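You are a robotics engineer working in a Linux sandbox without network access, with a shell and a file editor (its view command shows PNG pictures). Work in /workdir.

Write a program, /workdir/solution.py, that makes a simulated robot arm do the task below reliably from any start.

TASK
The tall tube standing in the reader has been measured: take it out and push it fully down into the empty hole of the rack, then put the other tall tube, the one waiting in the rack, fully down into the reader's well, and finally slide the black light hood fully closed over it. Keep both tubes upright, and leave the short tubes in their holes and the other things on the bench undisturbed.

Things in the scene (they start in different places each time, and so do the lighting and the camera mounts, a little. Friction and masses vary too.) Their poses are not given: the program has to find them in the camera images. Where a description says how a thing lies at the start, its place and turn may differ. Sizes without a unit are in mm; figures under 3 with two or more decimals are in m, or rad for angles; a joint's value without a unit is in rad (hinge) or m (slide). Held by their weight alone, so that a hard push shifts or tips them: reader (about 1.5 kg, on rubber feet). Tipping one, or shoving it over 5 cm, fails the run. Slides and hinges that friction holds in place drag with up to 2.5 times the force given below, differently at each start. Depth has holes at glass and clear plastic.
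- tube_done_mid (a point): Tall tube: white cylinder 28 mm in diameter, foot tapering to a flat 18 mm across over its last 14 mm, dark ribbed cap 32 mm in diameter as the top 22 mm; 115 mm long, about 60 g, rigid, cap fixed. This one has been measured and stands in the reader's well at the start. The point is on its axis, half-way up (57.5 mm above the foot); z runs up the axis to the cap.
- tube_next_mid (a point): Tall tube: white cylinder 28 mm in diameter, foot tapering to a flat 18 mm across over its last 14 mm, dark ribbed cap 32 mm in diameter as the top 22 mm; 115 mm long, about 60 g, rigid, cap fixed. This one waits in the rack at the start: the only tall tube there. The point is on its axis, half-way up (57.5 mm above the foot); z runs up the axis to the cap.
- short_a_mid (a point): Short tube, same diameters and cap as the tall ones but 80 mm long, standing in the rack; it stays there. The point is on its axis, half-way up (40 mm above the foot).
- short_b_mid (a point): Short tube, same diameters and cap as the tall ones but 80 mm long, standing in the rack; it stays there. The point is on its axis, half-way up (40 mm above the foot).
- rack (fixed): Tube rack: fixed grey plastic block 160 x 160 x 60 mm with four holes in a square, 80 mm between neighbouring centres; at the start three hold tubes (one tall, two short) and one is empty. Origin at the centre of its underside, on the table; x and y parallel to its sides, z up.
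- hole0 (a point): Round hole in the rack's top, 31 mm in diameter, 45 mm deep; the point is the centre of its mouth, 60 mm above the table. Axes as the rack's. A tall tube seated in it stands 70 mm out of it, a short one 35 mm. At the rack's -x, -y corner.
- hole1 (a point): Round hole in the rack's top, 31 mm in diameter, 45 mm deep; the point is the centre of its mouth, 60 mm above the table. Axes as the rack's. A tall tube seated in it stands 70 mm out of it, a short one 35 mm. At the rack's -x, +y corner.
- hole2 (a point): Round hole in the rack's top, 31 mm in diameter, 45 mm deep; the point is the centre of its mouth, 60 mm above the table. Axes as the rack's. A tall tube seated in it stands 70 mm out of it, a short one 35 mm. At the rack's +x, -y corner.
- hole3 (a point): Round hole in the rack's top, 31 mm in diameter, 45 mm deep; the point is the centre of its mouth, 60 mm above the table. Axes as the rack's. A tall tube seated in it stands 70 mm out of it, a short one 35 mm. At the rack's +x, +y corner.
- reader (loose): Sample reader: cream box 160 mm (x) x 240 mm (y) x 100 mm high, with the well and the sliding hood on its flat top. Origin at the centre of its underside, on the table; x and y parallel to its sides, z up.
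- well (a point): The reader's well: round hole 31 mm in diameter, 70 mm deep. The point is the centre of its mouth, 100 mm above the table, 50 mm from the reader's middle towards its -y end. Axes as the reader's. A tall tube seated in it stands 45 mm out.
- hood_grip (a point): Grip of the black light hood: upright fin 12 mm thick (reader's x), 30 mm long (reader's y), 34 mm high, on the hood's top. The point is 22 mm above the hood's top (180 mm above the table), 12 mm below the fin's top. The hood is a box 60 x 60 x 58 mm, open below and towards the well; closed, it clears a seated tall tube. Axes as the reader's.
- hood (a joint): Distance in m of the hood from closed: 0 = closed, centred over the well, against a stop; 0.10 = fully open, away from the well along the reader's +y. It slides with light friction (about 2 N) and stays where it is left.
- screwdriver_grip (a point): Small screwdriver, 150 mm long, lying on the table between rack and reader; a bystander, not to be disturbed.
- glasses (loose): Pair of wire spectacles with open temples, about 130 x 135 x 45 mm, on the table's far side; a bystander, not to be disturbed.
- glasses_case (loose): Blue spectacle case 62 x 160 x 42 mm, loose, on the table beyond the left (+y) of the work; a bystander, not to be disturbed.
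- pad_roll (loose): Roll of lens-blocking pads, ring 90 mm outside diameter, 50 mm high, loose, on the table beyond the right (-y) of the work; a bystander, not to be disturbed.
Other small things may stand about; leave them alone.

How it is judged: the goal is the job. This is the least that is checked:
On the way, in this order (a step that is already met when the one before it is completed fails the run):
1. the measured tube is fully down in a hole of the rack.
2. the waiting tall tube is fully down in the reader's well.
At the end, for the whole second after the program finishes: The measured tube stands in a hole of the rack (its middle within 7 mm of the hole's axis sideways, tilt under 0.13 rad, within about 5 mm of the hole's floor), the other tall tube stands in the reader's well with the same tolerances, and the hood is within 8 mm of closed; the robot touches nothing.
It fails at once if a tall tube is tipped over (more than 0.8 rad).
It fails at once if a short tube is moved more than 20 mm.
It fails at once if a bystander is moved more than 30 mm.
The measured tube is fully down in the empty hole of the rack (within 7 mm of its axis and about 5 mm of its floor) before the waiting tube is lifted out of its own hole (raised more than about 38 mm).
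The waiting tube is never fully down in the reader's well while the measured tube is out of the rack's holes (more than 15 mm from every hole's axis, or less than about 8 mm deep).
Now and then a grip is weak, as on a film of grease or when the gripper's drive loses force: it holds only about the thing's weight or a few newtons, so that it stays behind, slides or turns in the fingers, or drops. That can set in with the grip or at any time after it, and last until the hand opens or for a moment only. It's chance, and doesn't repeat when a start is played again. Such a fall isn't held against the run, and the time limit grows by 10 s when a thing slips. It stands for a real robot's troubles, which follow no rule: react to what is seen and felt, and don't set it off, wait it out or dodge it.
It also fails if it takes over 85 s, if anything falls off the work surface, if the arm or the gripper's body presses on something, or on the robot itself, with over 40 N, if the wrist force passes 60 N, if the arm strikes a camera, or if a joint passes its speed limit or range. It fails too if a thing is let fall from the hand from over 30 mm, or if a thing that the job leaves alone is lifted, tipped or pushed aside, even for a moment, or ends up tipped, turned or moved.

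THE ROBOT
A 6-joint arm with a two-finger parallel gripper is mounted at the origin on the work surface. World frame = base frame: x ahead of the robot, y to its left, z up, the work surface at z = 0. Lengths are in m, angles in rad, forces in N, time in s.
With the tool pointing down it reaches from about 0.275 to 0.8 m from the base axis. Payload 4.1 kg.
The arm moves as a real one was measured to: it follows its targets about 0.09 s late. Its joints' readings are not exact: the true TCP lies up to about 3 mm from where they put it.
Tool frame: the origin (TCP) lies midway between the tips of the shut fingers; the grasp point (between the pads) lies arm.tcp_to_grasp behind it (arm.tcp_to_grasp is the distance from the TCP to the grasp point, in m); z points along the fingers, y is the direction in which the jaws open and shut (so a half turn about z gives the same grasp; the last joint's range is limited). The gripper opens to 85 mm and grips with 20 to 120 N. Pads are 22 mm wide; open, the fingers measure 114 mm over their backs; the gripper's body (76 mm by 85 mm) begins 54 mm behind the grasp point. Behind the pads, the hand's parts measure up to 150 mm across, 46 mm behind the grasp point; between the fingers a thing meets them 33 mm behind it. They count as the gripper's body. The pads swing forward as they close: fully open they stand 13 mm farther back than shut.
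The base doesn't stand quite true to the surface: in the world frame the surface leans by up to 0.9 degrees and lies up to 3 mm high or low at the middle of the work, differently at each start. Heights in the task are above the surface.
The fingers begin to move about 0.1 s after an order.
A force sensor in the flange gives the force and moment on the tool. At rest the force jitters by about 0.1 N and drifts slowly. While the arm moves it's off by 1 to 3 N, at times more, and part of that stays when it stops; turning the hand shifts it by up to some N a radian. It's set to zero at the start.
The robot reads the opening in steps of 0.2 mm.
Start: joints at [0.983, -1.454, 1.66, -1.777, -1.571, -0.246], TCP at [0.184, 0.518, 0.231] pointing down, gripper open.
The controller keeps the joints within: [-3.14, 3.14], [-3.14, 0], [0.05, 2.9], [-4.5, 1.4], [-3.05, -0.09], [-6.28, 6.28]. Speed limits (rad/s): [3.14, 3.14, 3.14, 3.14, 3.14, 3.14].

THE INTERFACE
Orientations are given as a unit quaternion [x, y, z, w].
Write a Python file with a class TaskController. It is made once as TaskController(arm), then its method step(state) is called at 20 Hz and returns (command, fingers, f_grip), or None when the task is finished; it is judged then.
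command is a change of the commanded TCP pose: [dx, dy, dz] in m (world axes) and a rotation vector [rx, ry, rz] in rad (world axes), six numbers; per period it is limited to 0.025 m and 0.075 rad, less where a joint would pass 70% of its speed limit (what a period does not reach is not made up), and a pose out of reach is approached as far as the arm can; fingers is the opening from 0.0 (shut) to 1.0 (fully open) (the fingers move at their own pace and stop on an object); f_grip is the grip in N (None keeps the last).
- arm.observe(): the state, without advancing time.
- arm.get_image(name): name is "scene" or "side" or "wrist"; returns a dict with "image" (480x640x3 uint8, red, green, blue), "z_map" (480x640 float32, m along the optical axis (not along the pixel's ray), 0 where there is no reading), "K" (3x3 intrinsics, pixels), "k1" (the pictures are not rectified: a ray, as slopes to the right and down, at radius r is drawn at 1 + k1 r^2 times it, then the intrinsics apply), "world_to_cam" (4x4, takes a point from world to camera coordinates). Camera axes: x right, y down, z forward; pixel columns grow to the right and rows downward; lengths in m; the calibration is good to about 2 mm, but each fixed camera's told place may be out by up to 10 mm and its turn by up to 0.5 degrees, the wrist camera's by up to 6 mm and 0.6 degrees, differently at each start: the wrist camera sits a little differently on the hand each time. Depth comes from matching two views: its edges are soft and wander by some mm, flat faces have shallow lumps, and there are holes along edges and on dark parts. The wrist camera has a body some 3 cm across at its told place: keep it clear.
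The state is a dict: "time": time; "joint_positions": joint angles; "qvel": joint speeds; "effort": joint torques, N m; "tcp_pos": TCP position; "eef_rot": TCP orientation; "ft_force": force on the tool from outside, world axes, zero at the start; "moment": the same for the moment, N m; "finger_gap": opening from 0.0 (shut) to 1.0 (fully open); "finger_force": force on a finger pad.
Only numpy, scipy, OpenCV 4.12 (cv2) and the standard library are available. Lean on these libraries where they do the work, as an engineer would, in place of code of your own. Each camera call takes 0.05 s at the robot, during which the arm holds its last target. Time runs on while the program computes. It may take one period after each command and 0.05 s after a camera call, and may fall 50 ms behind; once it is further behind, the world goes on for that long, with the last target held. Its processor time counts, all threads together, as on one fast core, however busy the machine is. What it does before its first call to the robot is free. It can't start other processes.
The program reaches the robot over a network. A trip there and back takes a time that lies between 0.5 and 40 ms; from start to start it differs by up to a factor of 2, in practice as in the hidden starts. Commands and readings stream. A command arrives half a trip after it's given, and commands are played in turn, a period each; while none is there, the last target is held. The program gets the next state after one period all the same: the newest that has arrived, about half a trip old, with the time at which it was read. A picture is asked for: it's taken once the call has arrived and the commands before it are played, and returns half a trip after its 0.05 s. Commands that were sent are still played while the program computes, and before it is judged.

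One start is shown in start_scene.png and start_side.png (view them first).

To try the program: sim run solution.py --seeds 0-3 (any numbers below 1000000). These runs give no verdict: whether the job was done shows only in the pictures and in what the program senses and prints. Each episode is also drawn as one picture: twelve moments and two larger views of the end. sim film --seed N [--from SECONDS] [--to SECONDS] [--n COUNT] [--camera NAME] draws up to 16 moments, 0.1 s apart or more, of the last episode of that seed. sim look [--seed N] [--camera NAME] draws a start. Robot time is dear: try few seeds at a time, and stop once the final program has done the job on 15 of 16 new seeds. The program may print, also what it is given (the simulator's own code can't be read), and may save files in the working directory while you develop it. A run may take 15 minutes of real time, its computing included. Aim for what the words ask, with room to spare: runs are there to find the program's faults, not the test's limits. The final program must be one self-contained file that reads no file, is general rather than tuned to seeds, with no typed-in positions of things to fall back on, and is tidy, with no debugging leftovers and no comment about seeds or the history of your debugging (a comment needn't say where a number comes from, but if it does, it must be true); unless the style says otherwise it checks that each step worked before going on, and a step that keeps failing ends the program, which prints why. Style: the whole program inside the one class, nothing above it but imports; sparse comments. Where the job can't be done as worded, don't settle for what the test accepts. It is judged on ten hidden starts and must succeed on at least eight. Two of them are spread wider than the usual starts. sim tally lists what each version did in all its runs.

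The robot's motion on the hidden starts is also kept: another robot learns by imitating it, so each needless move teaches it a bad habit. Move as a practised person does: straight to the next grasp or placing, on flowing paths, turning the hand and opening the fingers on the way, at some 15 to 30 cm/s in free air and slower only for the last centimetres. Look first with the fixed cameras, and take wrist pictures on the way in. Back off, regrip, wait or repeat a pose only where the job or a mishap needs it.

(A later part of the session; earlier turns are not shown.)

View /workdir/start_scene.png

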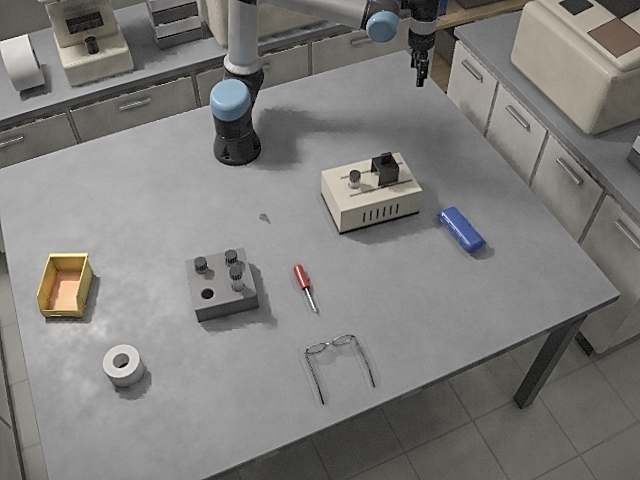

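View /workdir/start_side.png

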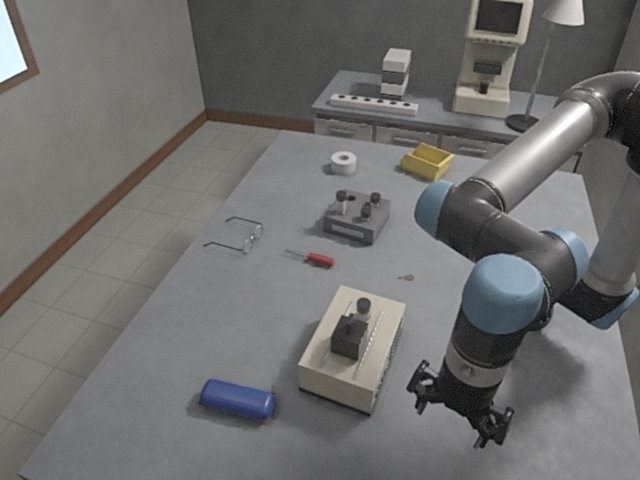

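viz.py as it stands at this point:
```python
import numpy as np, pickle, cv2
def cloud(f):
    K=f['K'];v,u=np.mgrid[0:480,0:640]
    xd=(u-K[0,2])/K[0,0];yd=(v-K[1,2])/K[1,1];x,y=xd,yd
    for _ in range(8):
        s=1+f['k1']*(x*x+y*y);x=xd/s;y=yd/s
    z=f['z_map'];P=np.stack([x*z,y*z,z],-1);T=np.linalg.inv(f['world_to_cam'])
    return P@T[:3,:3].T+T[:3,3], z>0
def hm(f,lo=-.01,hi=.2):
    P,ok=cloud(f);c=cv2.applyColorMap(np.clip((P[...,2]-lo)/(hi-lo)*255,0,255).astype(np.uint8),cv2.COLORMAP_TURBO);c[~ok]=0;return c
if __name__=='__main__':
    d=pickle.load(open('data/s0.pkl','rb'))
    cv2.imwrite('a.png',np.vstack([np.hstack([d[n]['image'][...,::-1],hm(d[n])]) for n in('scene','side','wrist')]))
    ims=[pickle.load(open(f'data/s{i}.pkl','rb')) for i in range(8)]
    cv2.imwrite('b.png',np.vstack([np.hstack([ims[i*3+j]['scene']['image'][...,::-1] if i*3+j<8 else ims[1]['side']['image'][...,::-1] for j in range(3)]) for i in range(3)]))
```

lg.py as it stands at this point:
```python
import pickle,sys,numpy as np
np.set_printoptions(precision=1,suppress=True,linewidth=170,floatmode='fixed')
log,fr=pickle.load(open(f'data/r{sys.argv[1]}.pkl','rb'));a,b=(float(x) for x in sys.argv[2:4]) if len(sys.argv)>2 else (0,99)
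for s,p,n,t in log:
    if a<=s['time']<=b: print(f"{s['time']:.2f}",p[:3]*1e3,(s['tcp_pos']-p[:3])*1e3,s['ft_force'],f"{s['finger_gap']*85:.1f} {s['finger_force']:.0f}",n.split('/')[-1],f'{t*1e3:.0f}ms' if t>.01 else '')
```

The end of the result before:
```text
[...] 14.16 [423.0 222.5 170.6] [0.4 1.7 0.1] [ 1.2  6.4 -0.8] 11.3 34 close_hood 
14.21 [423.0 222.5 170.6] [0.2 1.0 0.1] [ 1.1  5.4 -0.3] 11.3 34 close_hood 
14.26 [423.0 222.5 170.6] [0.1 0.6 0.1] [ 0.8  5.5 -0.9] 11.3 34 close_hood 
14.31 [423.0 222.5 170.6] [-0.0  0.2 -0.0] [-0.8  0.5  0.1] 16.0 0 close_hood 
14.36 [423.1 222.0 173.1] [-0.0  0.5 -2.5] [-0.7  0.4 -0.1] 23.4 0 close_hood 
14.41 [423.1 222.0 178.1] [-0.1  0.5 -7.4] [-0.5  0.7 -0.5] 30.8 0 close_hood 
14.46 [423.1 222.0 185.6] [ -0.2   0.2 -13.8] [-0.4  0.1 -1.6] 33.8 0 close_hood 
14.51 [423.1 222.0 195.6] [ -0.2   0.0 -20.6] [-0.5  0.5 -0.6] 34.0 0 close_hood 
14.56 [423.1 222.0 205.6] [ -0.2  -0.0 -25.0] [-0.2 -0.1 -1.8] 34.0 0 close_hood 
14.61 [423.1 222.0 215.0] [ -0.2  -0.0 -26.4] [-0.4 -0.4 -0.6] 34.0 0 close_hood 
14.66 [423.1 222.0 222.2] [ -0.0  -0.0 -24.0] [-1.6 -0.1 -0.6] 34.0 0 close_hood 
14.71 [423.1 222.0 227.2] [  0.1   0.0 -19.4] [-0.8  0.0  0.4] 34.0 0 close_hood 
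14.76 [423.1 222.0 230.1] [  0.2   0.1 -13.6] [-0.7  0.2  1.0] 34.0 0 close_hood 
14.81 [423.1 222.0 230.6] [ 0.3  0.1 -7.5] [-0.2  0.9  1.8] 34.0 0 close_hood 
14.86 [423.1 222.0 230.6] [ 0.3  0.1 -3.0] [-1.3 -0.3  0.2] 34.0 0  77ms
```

View /workdir/pics/film_11_0.png

```bash
cd /workdir; cat > wv.py <<'E'
from viz import *
import sys
log,fr=pickle.load(open(f'data/r{sys.argv[1]}.pkl','rb'))
F=[(t,f) for n,t,f in fr if n=='wrist'][1:]
if len(sys.argv)>2:F=[F[int(i)] for i in sys.argv[2:]]
ims=[]
for t,f in F:
    im=np.hstack([f['image'][...,::-1],hm(f,0,.25)]).copy();cv2.putText(im,f'{t:.2f}',(5,25),0,.8,(0,0,255),2);ims.append(im)
if len(ims)%2:ims.append(ims[0]*0)
cv2.imwrite('a.png',cv2.resize(np.vstack([np.hstack(ims[i:i+2]) for i in range(0,len(ims),2)]),None,fx=.75,fy=.75,interpolation=cv2.INTER_AREA))
E
python3 wv.py 0
```

View /workdir/a.png

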